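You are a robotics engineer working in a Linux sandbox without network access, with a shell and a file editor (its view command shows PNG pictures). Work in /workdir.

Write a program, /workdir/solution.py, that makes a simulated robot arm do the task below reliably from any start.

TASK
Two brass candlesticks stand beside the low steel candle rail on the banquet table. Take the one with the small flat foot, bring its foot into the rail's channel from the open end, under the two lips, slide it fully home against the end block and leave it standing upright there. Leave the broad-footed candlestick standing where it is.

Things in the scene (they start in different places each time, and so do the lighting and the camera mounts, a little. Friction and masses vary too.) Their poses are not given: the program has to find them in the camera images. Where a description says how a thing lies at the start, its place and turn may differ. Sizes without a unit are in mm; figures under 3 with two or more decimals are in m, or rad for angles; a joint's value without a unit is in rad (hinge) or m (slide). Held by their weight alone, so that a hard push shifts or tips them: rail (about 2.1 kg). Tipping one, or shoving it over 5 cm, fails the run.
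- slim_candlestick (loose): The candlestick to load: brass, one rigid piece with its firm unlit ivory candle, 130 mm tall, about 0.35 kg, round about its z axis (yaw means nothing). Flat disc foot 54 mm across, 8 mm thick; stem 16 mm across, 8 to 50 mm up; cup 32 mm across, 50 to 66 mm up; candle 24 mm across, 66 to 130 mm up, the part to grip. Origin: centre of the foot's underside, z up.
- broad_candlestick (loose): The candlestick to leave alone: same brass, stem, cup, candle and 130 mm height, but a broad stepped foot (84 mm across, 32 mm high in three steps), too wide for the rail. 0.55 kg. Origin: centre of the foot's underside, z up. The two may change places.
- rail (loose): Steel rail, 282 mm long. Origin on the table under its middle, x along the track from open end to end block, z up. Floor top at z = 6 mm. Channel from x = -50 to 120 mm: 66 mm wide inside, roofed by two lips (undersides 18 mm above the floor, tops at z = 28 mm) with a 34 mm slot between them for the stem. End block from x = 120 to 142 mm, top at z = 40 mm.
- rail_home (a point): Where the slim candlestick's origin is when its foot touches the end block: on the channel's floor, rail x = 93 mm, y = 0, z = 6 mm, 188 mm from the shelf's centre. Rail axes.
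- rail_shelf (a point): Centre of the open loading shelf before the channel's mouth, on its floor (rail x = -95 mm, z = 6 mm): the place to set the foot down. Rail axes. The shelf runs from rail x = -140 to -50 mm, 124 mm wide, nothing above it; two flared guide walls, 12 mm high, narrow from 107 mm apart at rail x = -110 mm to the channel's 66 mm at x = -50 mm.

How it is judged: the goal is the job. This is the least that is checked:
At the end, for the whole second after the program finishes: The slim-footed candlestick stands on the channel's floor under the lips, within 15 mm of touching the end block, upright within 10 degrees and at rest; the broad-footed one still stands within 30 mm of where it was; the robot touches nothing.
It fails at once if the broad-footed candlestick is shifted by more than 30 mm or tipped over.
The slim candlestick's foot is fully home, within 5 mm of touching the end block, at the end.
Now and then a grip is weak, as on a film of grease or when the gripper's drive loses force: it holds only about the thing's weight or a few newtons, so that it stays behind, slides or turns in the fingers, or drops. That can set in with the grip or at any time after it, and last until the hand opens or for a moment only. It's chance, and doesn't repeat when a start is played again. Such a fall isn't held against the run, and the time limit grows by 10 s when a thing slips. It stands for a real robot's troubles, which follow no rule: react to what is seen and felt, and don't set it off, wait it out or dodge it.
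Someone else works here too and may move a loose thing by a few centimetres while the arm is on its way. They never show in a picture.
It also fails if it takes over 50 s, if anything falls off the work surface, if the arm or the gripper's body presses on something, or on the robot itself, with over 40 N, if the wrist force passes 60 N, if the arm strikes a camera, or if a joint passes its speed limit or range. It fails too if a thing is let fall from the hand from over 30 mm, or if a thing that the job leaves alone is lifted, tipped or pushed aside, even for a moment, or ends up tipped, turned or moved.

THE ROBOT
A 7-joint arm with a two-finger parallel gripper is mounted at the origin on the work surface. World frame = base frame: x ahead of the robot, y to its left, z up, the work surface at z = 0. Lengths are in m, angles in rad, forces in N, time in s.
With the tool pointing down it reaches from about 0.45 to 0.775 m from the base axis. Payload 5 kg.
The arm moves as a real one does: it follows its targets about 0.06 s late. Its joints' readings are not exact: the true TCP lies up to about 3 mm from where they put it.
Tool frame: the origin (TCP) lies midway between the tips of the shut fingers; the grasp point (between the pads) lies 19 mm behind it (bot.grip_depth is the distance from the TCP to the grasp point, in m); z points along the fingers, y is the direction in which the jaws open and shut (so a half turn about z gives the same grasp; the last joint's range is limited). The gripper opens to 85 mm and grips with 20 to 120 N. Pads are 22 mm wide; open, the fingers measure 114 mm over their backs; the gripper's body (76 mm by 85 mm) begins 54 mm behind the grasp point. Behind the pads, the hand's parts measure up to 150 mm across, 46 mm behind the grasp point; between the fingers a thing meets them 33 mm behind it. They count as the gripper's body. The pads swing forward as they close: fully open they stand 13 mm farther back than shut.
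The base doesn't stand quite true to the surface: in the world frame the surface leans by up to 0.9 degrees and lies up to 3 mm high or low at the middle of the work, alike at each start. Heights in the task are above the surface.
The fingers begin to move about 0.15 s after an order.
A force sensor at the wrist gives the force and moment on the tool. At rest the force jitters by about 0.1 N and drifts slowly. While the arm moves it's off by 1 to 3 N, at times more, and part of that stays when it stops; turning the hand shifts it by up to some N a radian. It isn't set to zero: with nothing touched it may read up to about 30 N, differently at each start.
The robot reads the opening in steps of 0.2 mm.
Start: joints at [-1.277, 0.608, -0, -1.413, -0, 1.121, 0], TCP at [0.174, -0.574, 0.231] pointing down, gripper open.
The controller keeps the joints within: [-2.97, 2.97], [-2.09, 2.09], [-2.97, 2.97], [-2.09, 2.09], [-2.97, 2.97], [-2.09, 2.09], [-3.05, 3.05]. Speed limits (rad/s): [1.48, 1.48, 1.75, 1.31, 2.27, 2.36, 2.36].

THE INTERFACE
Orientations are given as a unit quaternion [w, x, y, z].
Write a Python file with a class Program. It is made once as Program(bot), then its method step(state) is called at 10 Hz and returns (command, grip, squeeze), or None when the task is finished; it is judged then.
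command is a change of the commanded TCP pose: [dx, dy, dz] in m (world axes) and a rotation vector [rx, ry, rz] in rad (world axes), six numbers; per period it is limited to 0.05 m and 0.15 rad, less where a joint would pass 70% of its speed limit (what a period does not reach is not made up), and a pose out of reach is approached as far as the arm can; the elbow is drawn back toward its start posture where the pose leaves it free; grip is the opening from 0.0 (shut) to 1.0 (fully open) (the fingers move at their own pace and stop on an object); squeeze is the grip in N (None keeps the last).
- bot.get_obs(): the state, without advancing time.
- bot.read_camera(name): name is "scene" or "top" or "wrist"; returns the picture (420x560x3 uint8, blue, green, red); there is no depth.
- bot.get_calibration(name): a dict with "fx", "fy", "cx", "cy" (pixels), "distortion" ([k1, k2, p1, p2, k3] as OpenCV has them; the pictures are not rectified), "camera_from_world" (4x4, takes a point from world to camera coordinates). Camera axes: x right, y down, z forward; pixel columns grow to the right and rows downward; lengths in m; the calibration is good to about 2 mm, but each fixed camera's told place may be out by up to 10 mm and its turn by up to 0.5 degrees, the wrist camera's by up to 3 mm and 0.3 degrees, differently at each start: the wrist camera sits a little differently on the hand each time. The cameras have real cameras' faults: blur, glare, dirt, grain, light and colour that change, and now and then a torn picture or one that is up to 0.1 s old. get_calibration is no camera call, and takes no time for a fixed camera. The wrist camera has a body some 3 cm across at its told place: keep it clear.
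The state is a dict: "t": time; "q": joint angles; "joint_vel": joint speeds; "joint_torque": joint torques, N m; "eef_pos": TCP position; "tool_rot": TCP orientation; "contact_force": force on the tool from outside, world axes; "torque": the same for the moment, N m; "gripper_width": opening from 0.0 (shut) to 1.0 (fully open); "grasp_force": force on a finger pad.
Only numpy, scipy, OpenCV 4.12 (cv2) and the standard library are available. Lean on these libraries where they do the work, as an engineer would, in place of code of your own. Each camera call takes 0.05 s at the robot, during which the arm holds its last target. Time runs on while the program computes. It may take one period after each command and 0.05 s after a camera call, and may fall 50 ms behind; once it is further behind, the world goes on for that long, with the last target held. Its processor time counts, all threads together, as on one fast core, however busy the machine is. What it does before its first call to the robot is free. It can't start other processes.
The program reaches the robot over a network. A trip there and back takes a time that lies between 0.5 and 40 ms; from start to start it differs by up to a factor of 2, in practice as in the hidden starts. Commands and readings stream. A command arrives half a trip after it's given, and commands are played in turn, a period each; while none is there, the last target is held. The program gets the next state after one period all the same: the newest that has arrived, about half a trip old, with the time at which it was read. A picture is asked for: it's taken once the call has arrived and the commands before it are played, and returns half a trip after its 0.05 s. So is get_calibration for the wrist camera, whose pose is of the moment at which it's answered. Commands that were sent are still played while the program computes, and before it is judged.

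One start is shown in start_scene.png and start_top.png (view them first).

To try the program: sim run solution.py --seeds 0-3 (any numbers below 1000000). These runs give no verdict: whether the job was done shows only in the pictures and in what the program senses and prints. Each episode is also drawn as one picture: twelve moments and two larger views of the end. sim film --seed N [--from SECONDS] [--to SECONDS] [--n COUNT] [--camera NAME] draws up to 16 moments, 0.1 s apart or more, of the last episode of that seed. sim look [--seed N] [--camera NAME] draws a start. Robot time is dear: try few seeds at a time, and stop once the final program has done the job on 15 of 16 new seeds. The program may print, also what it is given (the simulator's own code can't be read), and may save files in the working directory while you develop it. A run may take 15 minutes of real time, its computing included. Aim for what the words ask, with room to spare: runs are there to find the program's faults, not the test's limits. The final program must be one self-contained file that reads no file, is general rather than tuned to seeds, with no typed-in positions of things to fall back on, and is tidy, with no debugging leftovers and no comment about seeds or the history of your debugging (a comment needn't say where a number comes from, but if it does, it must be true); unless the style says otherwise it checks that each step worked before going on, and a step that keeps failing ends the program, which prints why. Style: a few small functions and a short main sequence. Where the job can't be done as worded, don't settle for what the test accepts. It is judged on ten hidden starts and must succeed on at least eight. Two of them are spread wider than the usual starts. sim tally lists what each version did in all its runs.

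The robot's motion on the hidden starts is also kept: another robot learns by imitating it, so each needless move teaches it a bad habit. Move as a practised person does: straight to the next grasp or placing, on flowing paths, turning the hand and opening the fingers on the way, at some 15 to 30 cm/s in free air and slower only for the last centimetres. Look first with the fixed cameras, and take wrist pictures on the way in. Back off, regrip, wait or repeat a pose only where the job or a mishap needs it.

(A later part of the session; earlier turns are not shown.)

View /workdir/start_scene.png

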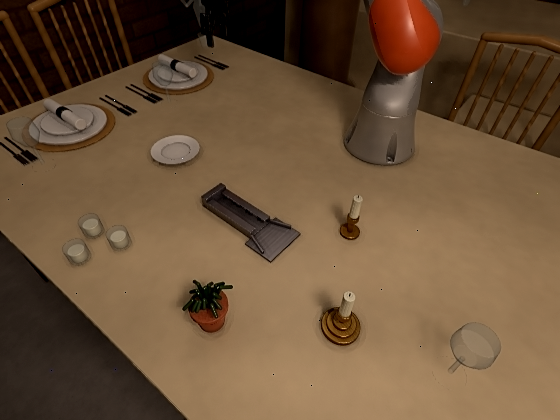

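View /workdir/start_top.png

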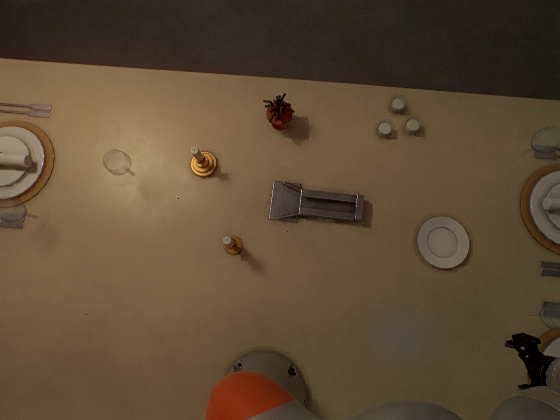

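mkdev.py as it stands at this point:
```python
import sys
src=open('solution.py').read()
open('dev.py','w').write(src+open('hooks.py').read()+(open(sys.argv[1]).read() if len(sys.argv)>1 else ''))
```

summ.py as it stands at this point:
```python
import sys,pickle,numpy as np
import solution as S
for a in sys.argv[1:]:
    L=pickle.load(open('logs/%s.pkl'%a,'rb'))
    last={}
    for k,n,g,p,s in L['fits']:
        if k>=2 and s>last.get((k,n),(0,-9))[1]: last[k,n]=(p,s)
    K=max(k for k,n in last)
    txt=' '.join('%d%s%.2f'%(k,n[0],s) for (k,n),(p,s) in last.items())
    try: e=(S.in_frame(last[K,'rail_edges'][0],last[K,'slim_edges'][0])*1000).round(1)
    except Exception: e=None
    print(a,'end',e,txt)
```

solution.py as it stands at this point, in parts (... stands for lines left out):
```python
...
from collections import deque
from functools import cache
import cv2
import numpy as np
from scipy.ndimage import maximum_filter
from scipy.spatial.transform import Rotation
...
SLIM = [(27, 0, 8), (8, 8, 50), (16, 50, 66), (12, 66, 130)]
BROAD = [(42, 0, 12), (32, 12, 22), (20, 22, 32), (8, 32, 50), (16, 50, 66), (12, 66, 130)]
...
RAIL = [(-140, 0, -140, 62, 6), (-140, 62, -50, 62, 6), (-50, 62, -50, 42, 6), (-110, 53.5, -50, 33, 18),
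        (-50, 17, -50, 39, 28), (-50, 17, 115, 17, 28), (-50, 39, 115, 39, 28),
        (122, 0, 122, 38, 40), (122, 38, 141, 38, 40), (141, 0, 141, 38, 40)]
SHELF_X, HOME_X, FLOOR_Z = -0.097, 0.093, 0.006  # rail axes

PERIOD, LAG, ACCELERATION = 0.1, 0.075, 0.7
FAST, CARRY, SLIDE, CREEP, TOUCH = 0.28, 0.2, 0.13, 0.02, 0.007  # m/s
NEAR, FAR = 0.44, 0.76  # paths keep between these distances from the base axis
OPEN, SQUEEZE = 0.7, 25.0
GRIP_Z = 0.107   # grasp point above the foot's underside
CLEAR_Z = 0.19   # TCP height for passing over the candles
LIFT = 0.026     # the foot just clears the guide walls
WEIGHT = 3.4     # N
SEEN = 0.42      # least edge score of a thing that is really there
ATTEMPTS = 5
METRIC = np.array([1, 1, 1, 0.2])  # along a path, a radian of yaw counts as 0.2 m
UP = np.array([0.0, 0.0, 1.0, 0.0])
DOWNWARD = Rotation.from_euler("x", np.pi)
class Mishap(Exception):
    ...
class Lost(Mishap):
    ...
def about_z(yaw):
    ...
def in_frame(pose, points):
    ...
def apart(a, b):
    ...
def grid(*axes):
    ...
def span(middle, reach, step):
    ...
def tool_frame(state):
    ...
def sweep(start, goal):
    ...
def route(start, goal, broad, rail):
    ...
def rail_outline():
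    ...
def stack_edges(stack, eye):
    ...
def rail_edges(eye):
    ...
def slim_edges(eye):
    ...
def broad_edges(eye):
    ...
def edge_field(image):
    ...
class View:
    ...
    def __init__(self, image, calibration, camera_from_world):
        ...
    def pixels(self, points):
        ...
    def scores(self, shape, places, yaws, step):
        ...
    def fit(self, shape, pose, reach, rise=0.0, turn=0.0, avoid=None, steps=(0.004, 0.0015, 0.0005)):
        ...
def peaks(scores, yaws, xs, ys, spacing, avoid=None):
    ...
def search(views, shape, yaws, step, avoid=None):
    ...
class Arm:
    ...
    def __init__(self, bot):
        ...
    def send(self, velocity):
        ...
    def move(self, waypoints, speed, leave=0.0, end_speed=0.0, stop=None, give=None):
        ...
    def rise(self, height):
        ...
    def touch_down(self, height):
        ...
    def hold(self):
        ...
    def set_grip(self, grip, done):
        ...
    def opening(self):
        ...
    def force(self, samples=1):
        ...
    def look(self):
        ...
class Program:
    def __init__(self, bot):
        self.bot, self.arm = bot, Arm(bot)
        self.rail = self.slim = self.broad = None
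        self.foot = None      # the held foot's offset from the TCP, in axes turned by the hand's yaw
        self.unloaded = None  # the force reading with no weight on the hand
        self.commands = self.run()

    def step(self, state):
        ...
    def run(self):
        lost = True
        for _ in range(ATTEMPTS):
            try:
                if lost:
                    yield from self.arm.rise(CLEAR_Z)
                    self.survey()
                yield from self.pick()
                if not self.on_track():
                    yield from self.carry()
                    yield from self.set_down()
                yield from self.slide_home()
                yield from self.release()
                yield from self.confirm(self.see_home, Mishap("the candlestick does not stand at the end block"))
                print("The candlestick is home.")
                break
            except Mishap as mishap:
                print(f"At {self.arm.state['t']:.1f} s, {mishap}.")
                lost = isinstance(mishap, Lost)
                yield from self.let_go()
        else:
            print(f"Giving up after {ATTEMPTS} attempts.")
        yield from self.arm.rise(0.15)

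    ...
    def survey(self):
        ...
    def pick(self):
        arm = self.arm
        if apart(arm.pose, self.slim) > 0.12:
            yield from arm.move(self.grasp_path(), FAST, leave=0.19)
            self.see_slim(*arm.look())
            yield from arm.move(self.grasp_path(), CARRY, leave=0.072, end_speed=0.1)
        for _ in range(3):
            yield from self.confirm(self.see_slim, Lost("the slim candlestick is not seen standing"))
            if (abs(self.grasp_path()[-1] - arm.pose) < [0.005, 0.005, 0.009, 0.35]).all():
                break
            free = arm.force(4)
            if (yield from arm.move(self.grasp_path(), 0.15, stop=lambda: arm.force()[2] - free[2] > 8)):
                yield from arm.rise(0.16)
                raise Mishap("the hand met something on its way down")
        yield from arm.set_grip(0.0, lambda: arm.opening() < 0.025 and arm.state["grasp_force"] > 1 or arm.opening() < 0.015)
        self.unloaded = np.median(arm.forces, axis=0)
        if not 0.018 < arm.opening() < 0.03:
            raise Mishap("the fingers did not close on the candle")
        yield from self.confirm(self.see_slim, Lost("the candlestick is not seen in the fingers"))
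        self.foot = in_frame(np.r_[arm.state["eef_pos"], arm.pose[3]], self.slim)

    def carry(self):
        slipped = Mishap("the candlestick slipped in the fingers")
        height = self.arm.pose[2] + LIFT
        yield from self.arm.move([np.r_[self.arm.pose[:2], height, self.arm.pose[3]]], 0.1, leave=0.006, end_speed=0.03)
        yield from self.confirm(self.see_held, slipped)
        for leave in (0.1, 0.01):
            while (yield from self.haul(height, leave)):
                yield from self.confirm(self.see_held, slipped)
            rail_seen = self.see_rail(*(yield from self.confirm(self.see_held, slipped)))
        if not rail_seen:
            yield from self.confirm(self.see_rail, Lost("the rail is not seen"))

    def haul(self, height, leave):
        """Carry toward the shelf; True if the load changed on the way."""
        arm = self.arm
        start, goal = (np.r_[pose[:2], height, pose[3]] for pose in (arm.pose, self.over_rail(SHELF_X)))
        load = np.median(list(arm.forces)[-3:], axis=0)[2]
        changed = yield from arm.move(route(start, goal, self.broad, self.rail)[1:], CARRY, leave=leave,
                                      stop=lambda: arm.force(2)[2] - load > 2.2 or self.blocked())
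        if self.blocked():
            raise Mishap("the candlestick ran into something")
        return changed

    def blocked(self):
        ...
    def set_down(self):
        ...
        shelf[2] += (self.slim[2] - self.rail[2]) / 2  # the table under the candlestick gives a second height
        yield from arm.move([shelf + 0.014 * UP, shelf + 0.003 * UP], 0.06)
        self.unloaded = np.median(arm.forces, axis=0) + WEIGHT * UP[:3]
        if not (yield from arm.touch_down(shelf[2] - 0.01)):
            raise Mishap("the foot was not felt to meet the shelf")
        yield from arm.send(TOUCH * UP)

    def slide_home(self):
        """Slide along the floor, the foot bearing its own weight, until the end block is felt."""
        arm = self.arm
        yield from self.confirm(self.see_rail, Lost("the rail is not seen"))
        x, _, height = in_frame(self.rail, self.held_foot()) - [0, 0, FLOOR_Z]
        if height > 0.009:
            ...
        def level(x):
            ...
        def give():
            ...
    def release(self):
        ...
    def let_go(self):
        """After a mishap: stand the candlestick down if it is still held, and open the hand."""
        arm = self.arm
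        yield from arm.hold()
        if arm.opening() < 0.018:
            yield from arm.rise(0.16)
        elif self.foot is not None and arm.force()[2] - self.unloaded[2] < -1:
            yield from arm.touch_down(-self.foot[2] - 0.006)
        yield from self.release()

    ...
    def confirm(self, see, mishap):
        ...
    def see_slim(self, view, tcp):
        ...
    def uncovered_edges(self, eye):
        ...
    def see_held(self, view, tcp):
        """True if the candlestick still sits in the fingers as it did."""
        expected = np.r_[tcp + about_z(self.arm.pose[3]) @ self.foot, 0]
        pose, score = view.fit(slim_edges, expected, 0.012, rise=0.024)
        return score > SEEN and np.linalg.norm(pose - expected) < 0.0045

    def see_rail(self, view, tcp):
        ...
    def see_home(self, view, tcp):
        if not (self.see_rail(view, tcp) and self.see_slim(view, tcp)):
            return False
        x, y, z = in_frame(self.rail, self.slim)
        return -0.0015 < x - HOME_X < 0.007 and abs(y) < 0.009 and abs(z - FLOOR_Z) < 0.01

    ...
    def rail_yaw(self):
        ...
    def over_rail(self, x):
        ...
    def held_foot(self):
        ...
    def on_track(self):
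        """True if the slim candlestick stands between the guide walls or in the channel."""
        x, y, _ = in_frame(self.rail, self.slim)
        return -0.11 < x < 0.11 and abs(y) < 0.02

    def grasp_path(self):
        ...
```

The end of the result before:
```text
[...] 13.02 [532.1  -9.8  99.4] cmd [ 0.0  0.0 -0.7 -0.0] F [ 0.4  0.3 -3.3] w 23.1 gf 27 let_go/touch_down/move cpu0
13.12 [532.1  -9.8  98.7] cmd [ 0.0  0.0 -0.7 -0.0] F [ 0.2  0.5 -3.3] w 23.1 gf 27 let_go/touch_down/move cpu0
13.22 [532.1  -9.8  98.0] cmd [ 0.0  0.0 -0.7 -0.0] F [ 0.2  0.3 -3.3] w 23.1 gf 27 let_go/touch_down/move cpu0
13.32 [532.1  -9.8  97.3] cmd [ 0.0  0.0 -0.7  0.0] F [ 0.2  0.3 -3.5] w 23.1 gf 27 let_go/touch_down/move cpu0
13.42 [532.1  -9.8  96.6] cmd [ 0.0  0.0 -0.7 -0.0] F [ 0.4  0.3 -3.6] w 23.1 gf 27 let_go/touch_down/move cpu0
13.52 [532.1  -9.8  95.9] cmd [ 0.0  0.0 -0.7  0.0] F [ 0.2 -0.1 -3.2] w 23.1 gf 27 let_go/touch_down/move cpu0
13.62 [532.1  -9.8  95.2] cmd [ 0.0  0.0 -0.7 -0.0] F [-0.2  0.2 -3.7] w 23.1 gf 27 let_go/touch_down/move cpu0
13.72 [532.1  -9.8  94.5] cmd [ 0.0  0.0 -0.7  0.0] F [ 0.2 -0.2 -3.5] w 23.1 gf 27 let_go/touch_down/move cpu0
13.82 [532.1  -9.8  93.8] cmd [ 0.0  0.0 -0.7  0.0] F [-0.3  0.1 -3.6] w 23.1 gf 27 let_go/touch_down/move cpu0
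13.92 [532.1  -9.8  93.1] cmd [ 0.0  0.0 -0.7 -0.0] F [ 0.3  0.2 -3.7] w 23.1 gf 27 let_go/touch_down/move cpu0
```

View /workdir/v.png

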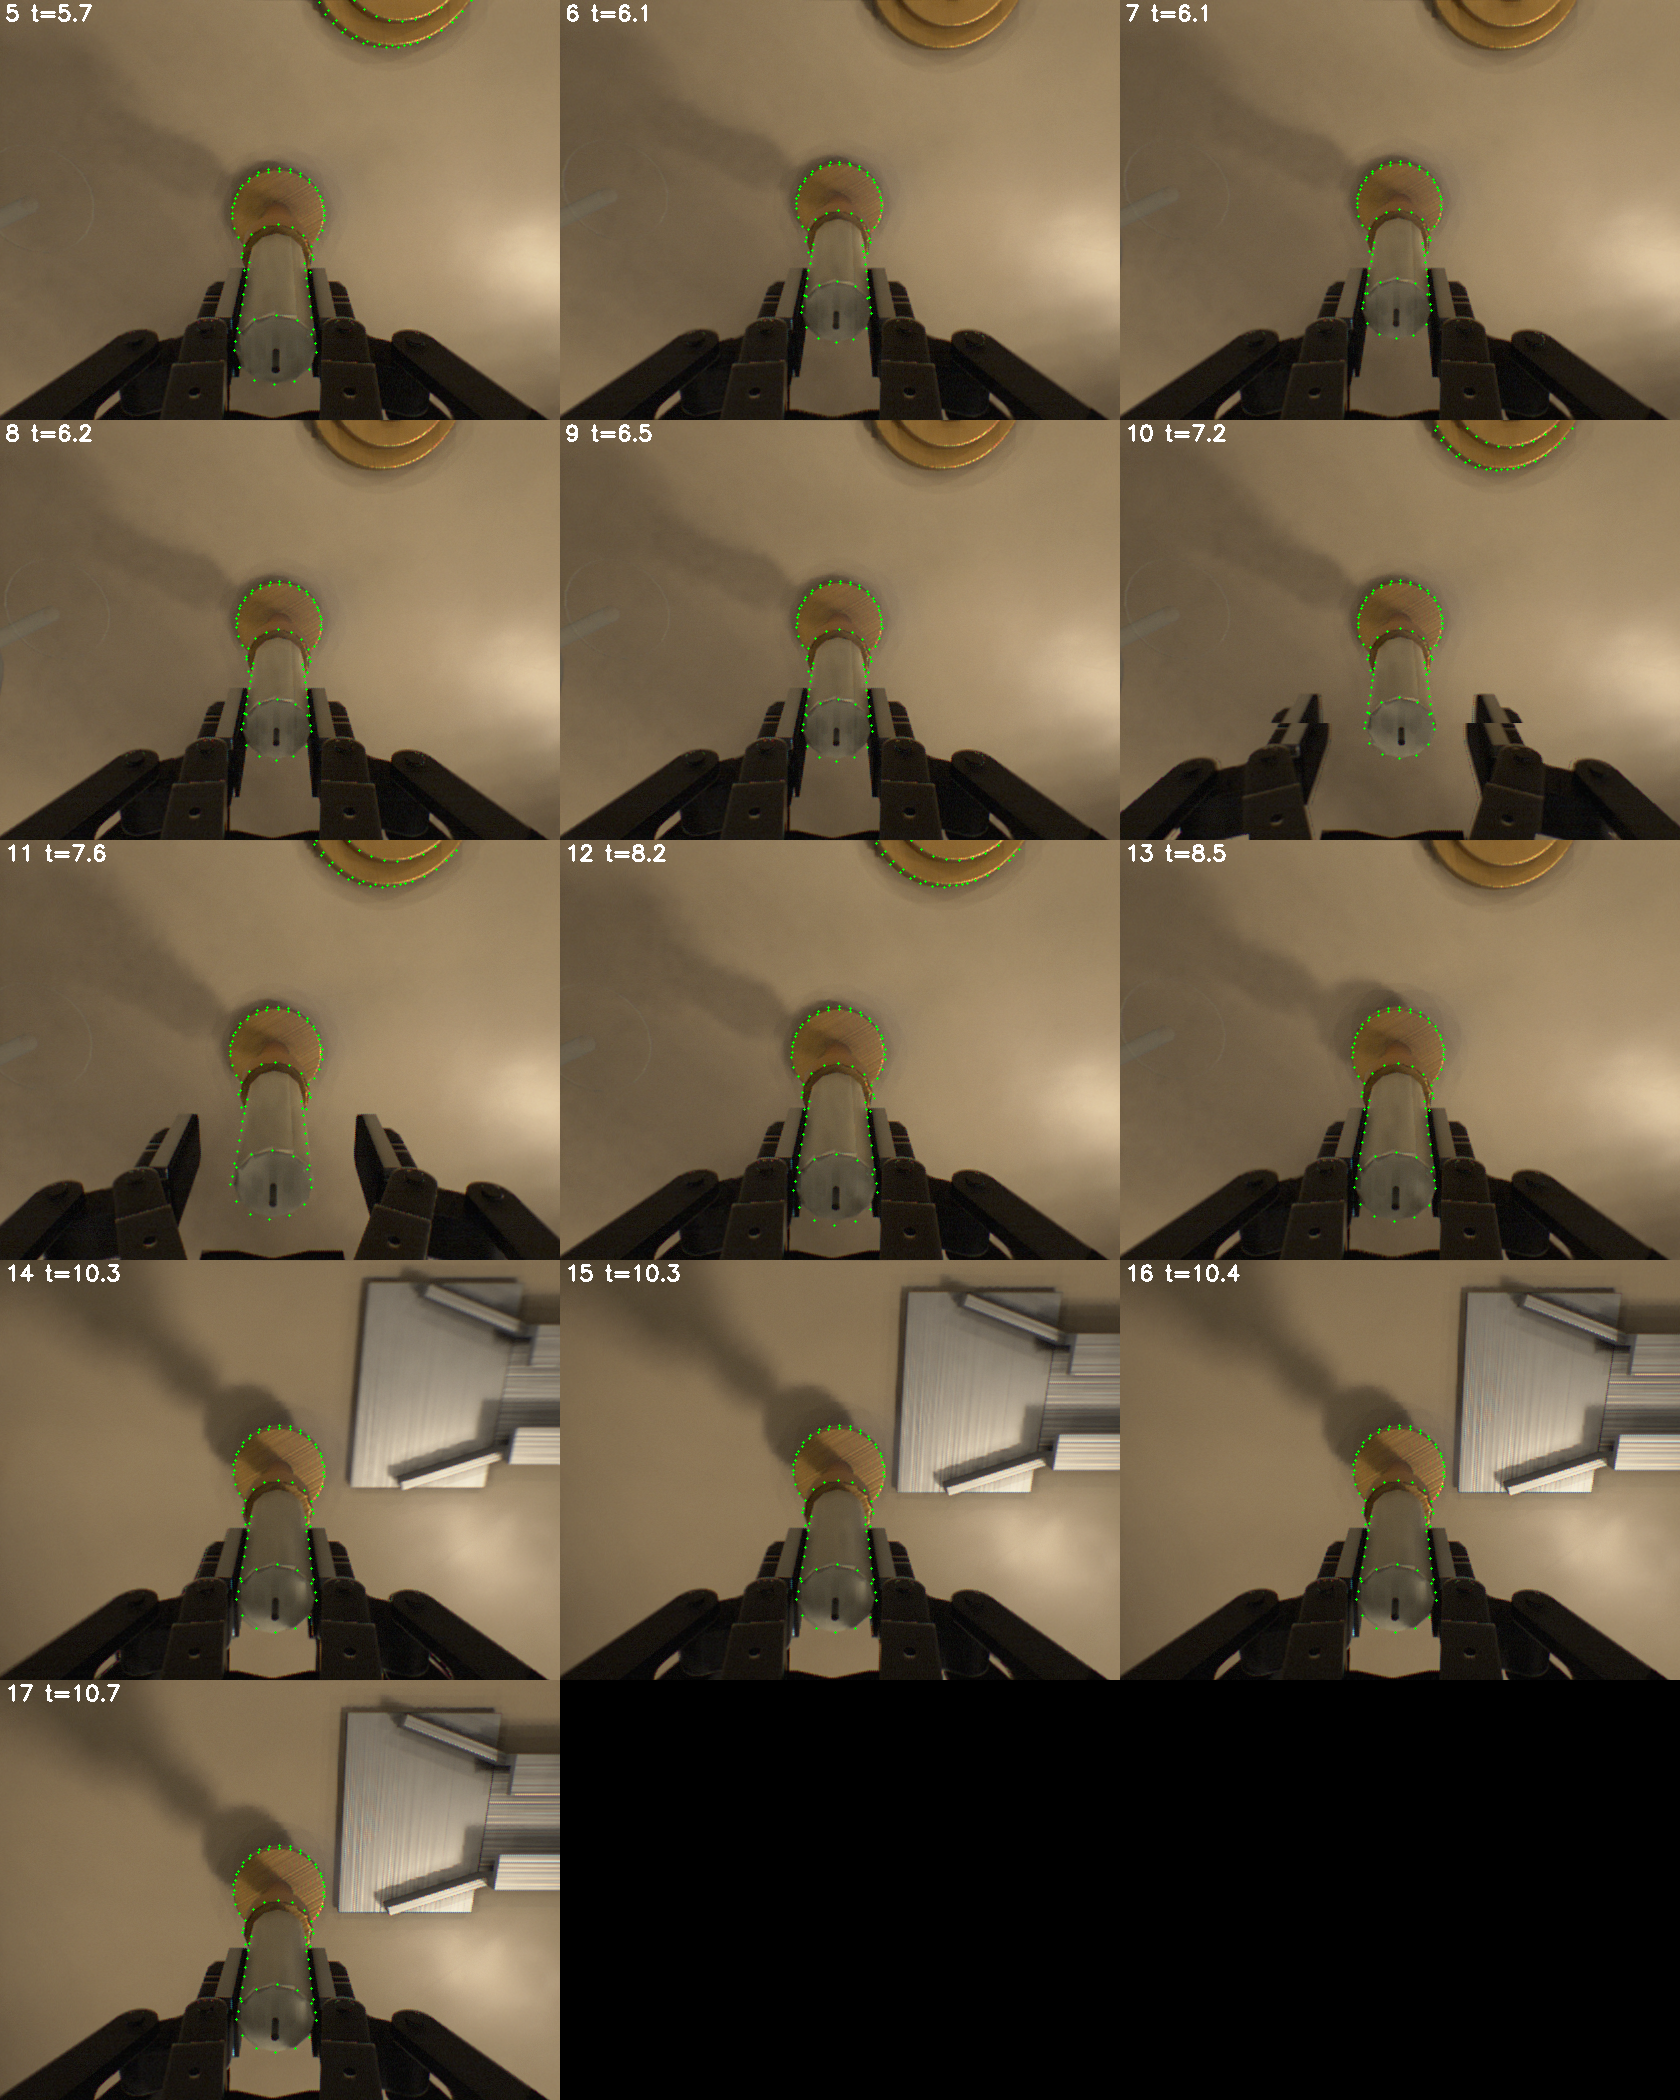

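```bash
cd /workdir; python3 - <<'E'
s=open('solution.py').read()
def rep(a,b):
    global s
    assert s.count(a)==1,(s.count(a),a)
    s=s.replace(a,b)
rep("0.44, 0.76","0.44, 0.74")
rep('''        self.unloaded = None  # the force''','''        self.seat = None      # that offset when the fingers closed
        self.unloaded = None  # the force''')
rep("        self.foot = in_frame(np.r_[arm.state","        self.foot = self.seat = in_frame(np.r_[arm.state")
rep('''        """True if the candlestick still sits in the fingers as it did."""
        expected = np.r_[tcp + about_z(self.arm.pose[3]) @ self.foot, 0]
        pose, score = view.fit(slim_edges, expected, 0.012, rise=0.024)
        return score > SEEN and np.linalg.norm(pose - expected) < 0.0045
''','''        """Follow the foot's offset; True if the candlestick still sits well in the fingers."""
        hand = np.r_[tcp, self.arm.pose[3]]
        pose, score = view.fit(slim_edges, np.r_[tcp + about_z(hand[3]) @ self.foot, 0], 0.012, rise=0.024)
        if score > SEEN:
            self.foot = in_frame(hand, pose)
        return score > SEEN and (abs(self.foot - self.seat) < [0.005, 0.005, 0.01]).all()
''')
rep('''        height = self.arm.pose[2] + LIFT
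        yield from self.arm.move([np.r_[self.arm.pose[:2], height, self.arm.pose[3]]], 0.1,''','''        yield from self.arm.move([self.arm.pose + LIFT * UP], 0.1,''')
rep("self.haul(height, leave)","self.haul(leave)")
rep("def haul(self, height, leave)","def haul(self, leave)")
rep("        start, goal = (np.r_","        height = self.slim[2] + LIFT - self.foot[2]\n        start, goal = (np.r_")
rep('''            yield from arm.touch_down(-self.foot[2] - 0.006)
''','''            x, y, _ = in_frame(self.rail, self.held_foot())
            support = 0.02 if abs(x) < 0.17 and abs(y) < 0.09 else 0.005
            yield from arm.move([arm.pose + min(support - self.held_foot()[2], 0) * UP], 0.05)
            yield from arm.touch_down(-self.foot[2] - 0.01)
''')
rep('''        """True if the slim candlestick stands between the guide walls or in the channel."""
        x, y, _ = in_frame(self.rail, self.slim)
        return -0.11 < x < 0.11 and abs(y) < 0.02
''','''        """True if the slim candlestick's foot is under the lips, or flat on the shelf before them."""
        x, y, z = in_frame(self.rail, self.slim)
        return -0.115 < x < 0.11 and abs(y) < 0.02 and (x > -0.078 or z < FLOOR_Z + 0.007)
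''')
open('solution.py','w').write(s)
E
cat > inj.py <<'E'

_Q=Program
class Program(_Q):
    mode=None;n=0;on=False;spent=False
    def step(s,st):
        if s.mode is None:
            for k,(ph,n,w) in enumerate([('haul',6,.30),('set_down',2,.30),('slide_home',6,.42),('haul',7,.9)]):
                try: os.mkdir('/workdir/inj/%d'%k); s.mode=(ph,n,w); print('inject',s.mode); break
                except FileExistsError: pass
        r=_Q.step(s,st)
        if r is None: return r
        if s.mode[0] in LOG['steps'][-1][3]: s.n+=1
        if s.n>=s.mode[1] and not s.spent: s.on=True
        if s.on and r[1]>0.5: s.on=False; s.spent=True
        return (r[0],s.mode[2],r[2]) if s.on else r
E
rm -rf inj; mkdir inj; python3 mkdev.py inj.py; sim run dev.py --seeds 19-22 | grep -v drawn; python3 summ.py $(seq 20 23)
```

```text
seed 19: ran (13.04 s, 0.45 s of it while the program computed)
  peaks (forces smoothed over 0.04 s; joint_speed as a share of its limit): {'wrist_N': 8.79, 'joint_speed': 0.44}
  printed:
    inject ('slide_home', 6, 0.42)
    The candlestick is home.
    log 21
seed 20: ran (15.17 s, 0.47 s of it while the program computed)
  peaks (forces smoothed over 0.04 s; joint_speed as a share of its limit): {'wrist_N': 14.83, 'joint_speed': 0.41}; upsets: ['slim_candlestick was moved 26 mm at 2.9 s']
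  printed:
    inject ('haul', 6, 0.3)
    At 6.8 s, the candlestick slipped in the fingers.
    The candlestick is home.
    log 22
seed 21: ran (12.39 s, 0.54 s of it while the program computed)
  peaks (forces smoothed over 0.04 s; joint_speed as a share of its limit): {'wrist_N': 6.92, 'joint_speed': 0.4}
  printed:
    inject ('set_down', 2, 0.3)
    The candlestick is home.
    log 20
seed 22: ran (17.92 s, 0.43 s of it while the program computed)
  peaks (forces smoothed over 0.04 s; joint_speed as a share of its limit): {'wrist_N': 8.33, 'joint_speed': 0.39}
  printed:
    inject ('haul', 7, 0.9)
    At 7.8 s, the candlestick slipped in the fingers.
    The candlestick is home.
    log 23
4 run
20 end [95.1  2.2  5.9] 2b0.01 2s1.10 3b0.23 3s1.07 4b0.01 4s1.02 5b0.01 5s1.03 6s1.13 7s1.10 7r0.89 8s1.17 8r1.09 9r1.01 10r1.25 10b0.00 10s0.89
21 end [91.5  1.9  6.9] 2b0.84 2s0.86 3b1.03 3s0.89 4b0.99 4s0.89 5b0.98 5s1.14 6s1.07 7s1.00 7r1.39 8s1.14 8r1.08 9r1.08 10r0.88 10b0.00 10s0.80
22 end [94.9  1.5  3.2] 2b0.11 2s0.77 3b0.95 3s0.95 4b0.54 4s0.90 5b0.52 5s1.02 6s1.04 7s1.04 7r1.58 8s0.92 9s1.05 10s1.13 11s1.19 12b0.00 12s0.92 13b0.00 13s0.56 14b0.00 14s1.14 15s1.14 16s1.14 16r1.15 17s1.15 17r1.32 18r1.26 19r1.12 19b0.00 19s0.72
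23 end [94.6 -2.2  1.8] 2b0.31 2s1.02 3b0.27 3s1.03 4b0.16 4s0.96 5b0.14 5s1.20 6s1.24 7s0.71 8s0.69 9s0.89 10s0.89 11b0.42 11s0.89 12b0.27 12s1.02 13b0.23 13s1.20 14s1.22 15s1.17 15r1.27 16s1.20 16r1.08 17r1.06 18r1.12 18b0.00 18s0.66
```

```bash
cd /workdir; sed -i 's/-0.0015 < x - HOME_X/-0.0005 < x - HOME_X/' solution.py; cat > inj2.py <<'E'

_Q=Program
class Program(_Q):
    first=True
    def survey(s):
        _Q.survey(s); print('survey',s.rail,s.slim,s.broad)
    def set_down(s):
        if s.first:
            s.first=False
            raise Lost('injected')
        yield from _Q.set_down(s)
    def step(s,st):
        r=_Q.step(s,st)
        if r and not hasattr(s,'done') and 'slide_home' in LOG['steps'][-1][3]:
            s.k=getattr(s,'k',0)+1
        if r and getattr(s,'k',0)>8 and not hasattr(s,'done'):
            if r[1]>.5: s.done=1
            else: return r[0],.6,r[2]
        return r
E
python3 mkdev.py inj2.py; sim run dev.py --seeds 23; python3 summ.py 24; cp pics/$(ls -t pics | head -1) v.png
```

View /workdir/v.png

```bash
cd /workdir; sed -n '/^class Program/,$p' solution.py; wc -l solution.py; awk 'length>120' solution.py
```

```text
seed 23: ran (25.12 s, 0.97 s of it while the program computed)
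  peaks (forces smoothed over 0.04 s; joint_speed as a share of its limit): {'wrist_N': 9.21, 'joint_speed': 0.49}; upsets: ['slim_candlestick was moved 27 mm at 3.2 s']
  printed:
    survey [ 0.5827 -0.066   0.     -1.8837] [0.6342 0.1618 0.     0.    ] [0.5073 0.2036 0.     0.    ]
    At 6.9 s, injected.
    survey [ 0.5828 -0.0628  0.     -1.8846] [0.61   0.0375 0.     0.    ] [0.5057 0.2073 0.     0.    ]
    At 16.0 s, the candlestick does not stand at the end block.
    At 19.2 s, the candlestick does not stand at the end block.
    The candlestick is home.
    log 24
seed 23 drawn, picture: /workdir/pics/film_39_23.png
1 run
24 end [94.8  0.4  2.9] 2b0.73 2s1.07 3b1.01 3s1.10 4b0.59 4s1.06 5b0.24 5s1.16 6s1.28 7s1.23 7r1.34 8s1.27 8r1.35 9r0.97 10r1.12 9b0.39 10b0.98 9s0.50 10s0.98 11b0.44 11s1.24 12b0.30 12s1.08 13b0.22 13s1.16 14r1.31 15r1.29 15b0.00 15s0.96 16r1.37 16b0.00 16s0.94 17r1.39 17b0.00 17s0.97 18r1.40 18b0.00 18s0.96 19b0.00 19s0.97 20b0.00 20s0.63 21b0.00 21s0.60 22b0.00 22s0.86 23r1.51 24r1.40 24b0.00 24s0.79 25r1.50 25b0.00 25s0.86 26r1.50 26b0.00 26s0.85 27r1.51 27b0.00 27s0.86 28b0.00 28s0.86 29b0.00 29s0.79 30b0.00 30s1.16 31r1.40 32r1.40 32b0.00 32s0.94
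```

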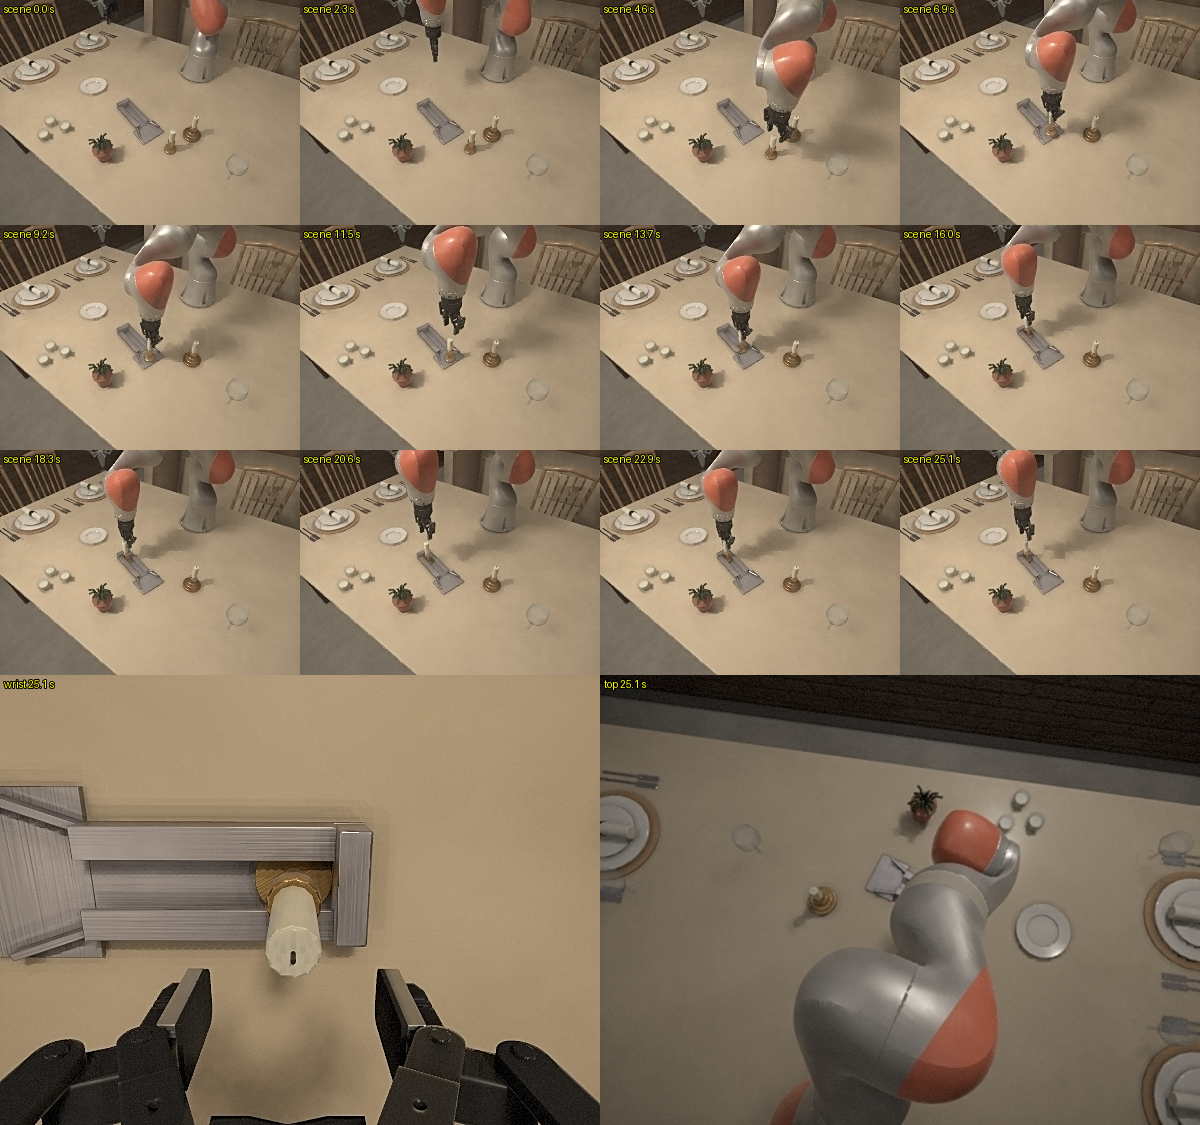

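```text
class Program:
    def __init__(self, bot):
        self.bot, self.arm = bot, Arm(bot)
        self.rail = self.slim = self.broad = None
        self.foot = None      # the held foot's offset from the TCP, in axes turned by the hand's yaw
        self.seat = None      # that offset when the fingers closed
        self.unloaded = None  # the force reading with no weight on the hand
        self.commands = self.run()

    def step(self, state):
        self.arm.state = state
        return next(self.commands, None)

    def run(self):
        lost = True
        for _ in range(ATTEMPTS):
            try:
                if lost:
                    yield from self.arm.rise(CLEAR_Z)
                    self.survey()
                yield from self.pick()
                if not self.on_track():
                    yield from self.carry()
                    yield from self.set_down()
                yield from self.slide_home()
                yield from self.release()
                yield from self.confirm(self.see_home, Mishap("the candlestick does not stand at the end block"))
                print("The candlestick is home.")
                break
            except Mishap as mishap:
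                print(f"At {self.arm.state['t']:.1f} s, {mishap}.")
                lost = isinstance(mishap, Lost)
                yield from self.let_go()
        else:
            print(f"Giving up after {ATTEMPTS} attempts.")
        yield from self.arm.rise(0.15)

    # -- steps

    def survey(self):
        views = []
        for name in ("top", "scene"):
            calibration = self.bot.get_calibration(name)
            views.append(View(self.bot.read_camera(name), calibration, np.array(calibration["camera_from_world"])))
        self.rail = search(views, rail_edges, np.radians(np.arange(-180, 180, 7.5)), 0.01)
        self.broad = search(views, broad_edges, [0.0], 0.005)
        self.slim = search(views, slim_edges, [0.0], 0.005, avoid=self.broad)

    def pick(self):
        arm = self.arm
        if apart(arm.pose, self.slim) > 0.12:
            yield from arm.move(self.grasp_path(), FAST, leave=0.19)
            self.see_slim(*arm.look())
            yield from arm.move(self.grasp_path(), CARRY, leave=0.072, end_speed=0.1)
        for _ in range(3):
            yield from self.confirm(self.see_slim, Lost("the slim candlestick is not seen standing"))
            if (abs(self.grasp_path()[-1] - arm.pose) < [0.005, 0.005, 0.009, 0.35]).all():
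                break
            free = arm.force(4)
            if (yield from arm.move(self.grasp_path(), 0.15, stop=lambda: arm.force()[2] - free[2] > 8)):
                yield from arm.rise(0.16)
                raise Mishap("the hand met something on its way down")
        yield from arm.set_grip(0.0, lambda: arm.opening() < 0.025 and arm.state["grasp_force"] > 1 or arm.opening() < 0.015)
        self.unloaded = np.median(arm.forces, axis=0)
        if not 0.018 < arm.opening() < 0.03:
            raise Mishap("the fingers did not close on the candle")
        yield from self.confirm(self.see_slim, Lost("the candlestick is not seen in the fingers"))
        self.foot = self.seat = in_frame(np.r_[arm.state["eef_pos"], arm.pose[3]], self.slim)

    def carry(self):
        slipped = Mishap("the candlestick slipped in the fingers")
        yield from self.arm.move([self.arm.pose + LIFT * UP], 0.1, leave=0.006, end_speed=0.03)
        yield from self.confirm(self.see_held, slipped)
        for leave in (0.1, 0.01):
            while (yield from self.haul(leave)):
                yield from self.confirm(self.see_held, slipped)
            rail_seen = self.see_rail(*(yield from self.confirm(self.see_held, slipped)))
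        if not rail_seen:
            yield from self.confirm(self.see_rail, Lost("the rail is not seen"))

    def haul(self, leave):
        """Carry toward the shelf; True if the load changed on the way."""
        arm = self.arm
        height = self.slim[2] + LIFT - self.foot[2]
        start, goal = (np.r_[pose[:2], height, pose[3]] for pose in (arm.pose, self.over_rail(SHELF_X)))
        load = np.median(list(arm.forces)[-3:], axis=0)[2]
        changed = yield from arm.move(route(start, goal, self.broad, self.rail)[1:], CARRY, leave=leave,
                                      stop=lambda: arm.force(2)[2] - load > 2.2 or self.blocked())
        if self.blocked():
            raise Mishap("the candlestick ran into something")
        return changed

    def blocked(self):
        return np.linalg.norm((self.arm.force() - self.unloaded)[:2]) > 10

    def set_down(self):
        arm = self.arm
        shelf = self.over_rail(SHELF_X)
        shelf[2] += (self.slim[2] - self.rail[2]) / 2  # the table under the candlestick gives a second height
        yield from arm.move([shelf + 0.014 * UP, shelf + 0.003 * UP], 0.06)
        self.unloaded = np.median(arm.forces, axis=0) + WEIGHT * UP[:3]
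        if not (yield from arm.touch_down(shelf[2] - 0.01)):
            raise Mishap("the foot was not felt to meet the shelf")
        yield from arm.send(TOUCH * UP)

    def slide_home(self):
        """Slide along the floor, the foot bearing its own weight, until the end block is felt."""
        arm = self.arm
        yield from self.confirm(self.see_rail, Lost("the rail is not seen"))
        x, _, height = in_frame(self.rail, self.held_foot()) - [0, 0, FLOOR_Z]
        if height > 0.009:
            raise Mishap("the foot stands too high to pass under the lips")
        along = about_z(self.rail[3])[:, 0]

        def level(x):
            return self.over_rail(x) * [1, 1, 0, 1] + arm.pose[2] * UP

        def give():
            return UP * np.clip(0.0001 * (arm.force()[2] - self.unloaded[2]), -0.0004, 0.0006)

        if x < HOME_X - 0.012:
            track = [level(min(x + 0.012, HOME_X - 0.006)), level(HOME_X - 0.006)]
            if (yield from arm.move(track, SLIDE, end_speed=CREEP, give=give, stop=self.blocked)):
                raise Mishap("the foot stuck on its way along the rail")
        free = arm.force(3)
        yield from arm.move([level(HOME_X + 0.005)], CREEP, end_speed=CREEP, give=give,
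                            stop=lambda: (free - arm.force()) @ along > 2.5)

    def release(self):
        if self.foot is not None:
            self.slim, self.foot = self.held_foot(), None
            self.slim[2] = np.clip(self.slim[2], -0.005, 0.01)
        yield from self.arm.set_grip(OPEN, lambda: self.arm.opening() > 0.05)

    def let_go(self):
        """After a mishap: stand the candlestick down if it is still held, and open the hand."""
        arm = self.arm
        yield from arm.hold()
        if arm.opening() < 0.018:
            yield from arm.rise(0.16)
        elif self.foot is not None and arm.force()[2] - self.unloaded[2] < -1:
            x, y, _ = in_frame(self.rail, self.held_foot())
            support = 0.02 if abs(x) < 0.17 and abs(y) < 0.09 else 0.005
            yield from arm.move([arm.pose + min(support - self.held_foot()[2], 0) * UP], 0.05)
            yield from arm.touch_down(-self.foot[2] - 0.01)
        yield from self.release()

    # -- looking through the wrist camera

    def confirm(self, see, mishap):
        """Look until `see(view, tcp)` holds and return that look; the arm stops if a second picture fails too."""
        for tries in range(4):
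            look = self.arm.look()
            if see(*look):
                return look
            if tries:
                yield from self.arm.hold()
        raise mishap

    def see_slim(self, view, tcp):
        pose, score = view.fit(broad_edges, self.broad, 0.04)
        if score > SEEN:
            self.broad = pose
        pose, score = view.fit(self.uncovered_edges, self.slim, 0.07, rise=0.012, avoid=self.broad)
        if score > SEEN:
            self.slim = pose
        return score > SEEN

    def uncovered_edges(self, eye):
        """The slim candlestick's edges without those under the rail's lips."""
        points, tangents = slim_edges(eye)
        x, y, z = in_frame(self.rail, points + self.slim[:3]).T
        shown = ~((x > -0.05) & (abs(abs(y) - 0.028) < 0.013) & (z < 0.028))
        return points[shown], tangents[shown]

    def see_held(self, view, tcp):
        """Follow the foot's offset; True if the candlestick still sits well in the fingers."""
        hand = np.r_[tcp, self.arm.pose[3]]
        pose, score = view.fit(slim_edges, np.r_[tcp + about_z(hand[3]) @ self.foot, 0], 0.012, rise=0.024)
        if score > SEEN:
            self.foot = in_frame(hand, pose)
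        return score > SEEN and (abs(self.foot - self.seat) < [0.005, 0.005, 0.01]).all()

    def see_rail(self, view, tcp):
        xs, ys, yaws = span(self.rail[0], 0.06, 0.005), span(self.rail[1], 0.06, 0.005), span(self.rail[3], 0.25, 0.05)
        scores = view.scores(rail_edges, grid(xs, ys, [0.0]), yaws, 0.005)
        pose, _ = max((view.fit(rail_edges, guess, 0.006, rise=0.012, turn=0.03, steps=[0.0015])
                       for guess in peaks(scores, yaws, xs, ys, 0.012)), key=lambda fit: fit[1])
        pose, score = view.fit(rail_edges, pose, 0.002, rise=0.003, turn=0.01, steps=[0.0005])
        if score > SEEN:
            self.rail = pose
        return score > SEEN

    def see_home(self, view, tcp):
        if not (self.see_rail(view, tcp) and self.see_slim(view, tcp)):
            return False
        x, y, z = in_frame(self.rail, self.slim)
        return -0.0005 < x - HOME_X < 0.007 and abs(y) < 0.009 and abs(z - FLOOR_Z) < 0.01

    # -- poses

    def rail_yaw(self):
        """The hand's yaw with the jaws along the rail and the camera on the side away from the base."""
        outward = np.arctan2(self.rail[1], self.rail[0])
        return outward + (self.rail[3] - outward) % np.pi - np.pi / 2

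    def over_rail(self, x):
        """The hand's pose that stands the held foot on the rail's floor, on its centre line."""
        foot = self.rail[:3] + about_z(self.rail[3]) @ [x, 0, FLOOR_Z]
        return np.r_[foot - about_z(self.rail_yaw()) @ self.foot, self.rail_yaw()]

    def held_foot(self):
        return np.r_[self.arm.pose[:3] + about_z(self.arm.pose[3]) @ self.foot, 0]

    def on_track(self):
        """True if the slim candlestick's foot is under the lips, or flat on the shelf before them."""
        x, y, z = in_frame(self.rail, self.slim)
        return -0.115 < x < 0.11 and abs(y) < 0.02 and (x > -0.078 or z < FLOOR_Z + 0.007)

    def grasp_path(self):
        """Over the candle and down on it, the jaws along the rail unless the other candle is in their way."""
        z = max(self.slim[2], -0.004) + GRIP_Z - self.bot.grip_depth
        for turn in (0, 0.3, -0.3, 0.6, -0.6, 0.9, -0.9, 1.2, -1.2):
            grasp = np.r_[self.slim[:2], z, self.rail_yaw() + turn]
            across, along, _ = abs(in_frame(grasp, self.broad))
            if across > 0.045 or along > 0.088:
                break
        here = self.arm.pose
        across, along, _ = abs(in_frame(here, grasp))
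        if across < 0.03 and along < 0.014:
            return [grasp + 0.6 * (here[2] - z) * UP, grasp]
        over = np.r_[grasp[:2], here[2] if 0.14 < here[2] < CLEAR_Z else CLEAR_Z, grasp[3]]
        return [*sweep(here + max(over[2] - here[2], 0) * UP, over), grasp]
566 solution.py
        poses, scores = zip(*(view.fit(shape, guess, 0.024, turn=0.12 * (len(yaws) > 1), avoid=avoid) for view in views))
        found.append((np.average(poses, axis=0, weights=np.maximum(scores, 0.01) ** 3), (np.mean(scores) + max(scores)) / 2))
        yield from arm.set_grip(0.0, lambda: arm.opening() < 0.025 and arm.state["grasp_force"] > 1 or arm.opening() < 0.015)
```

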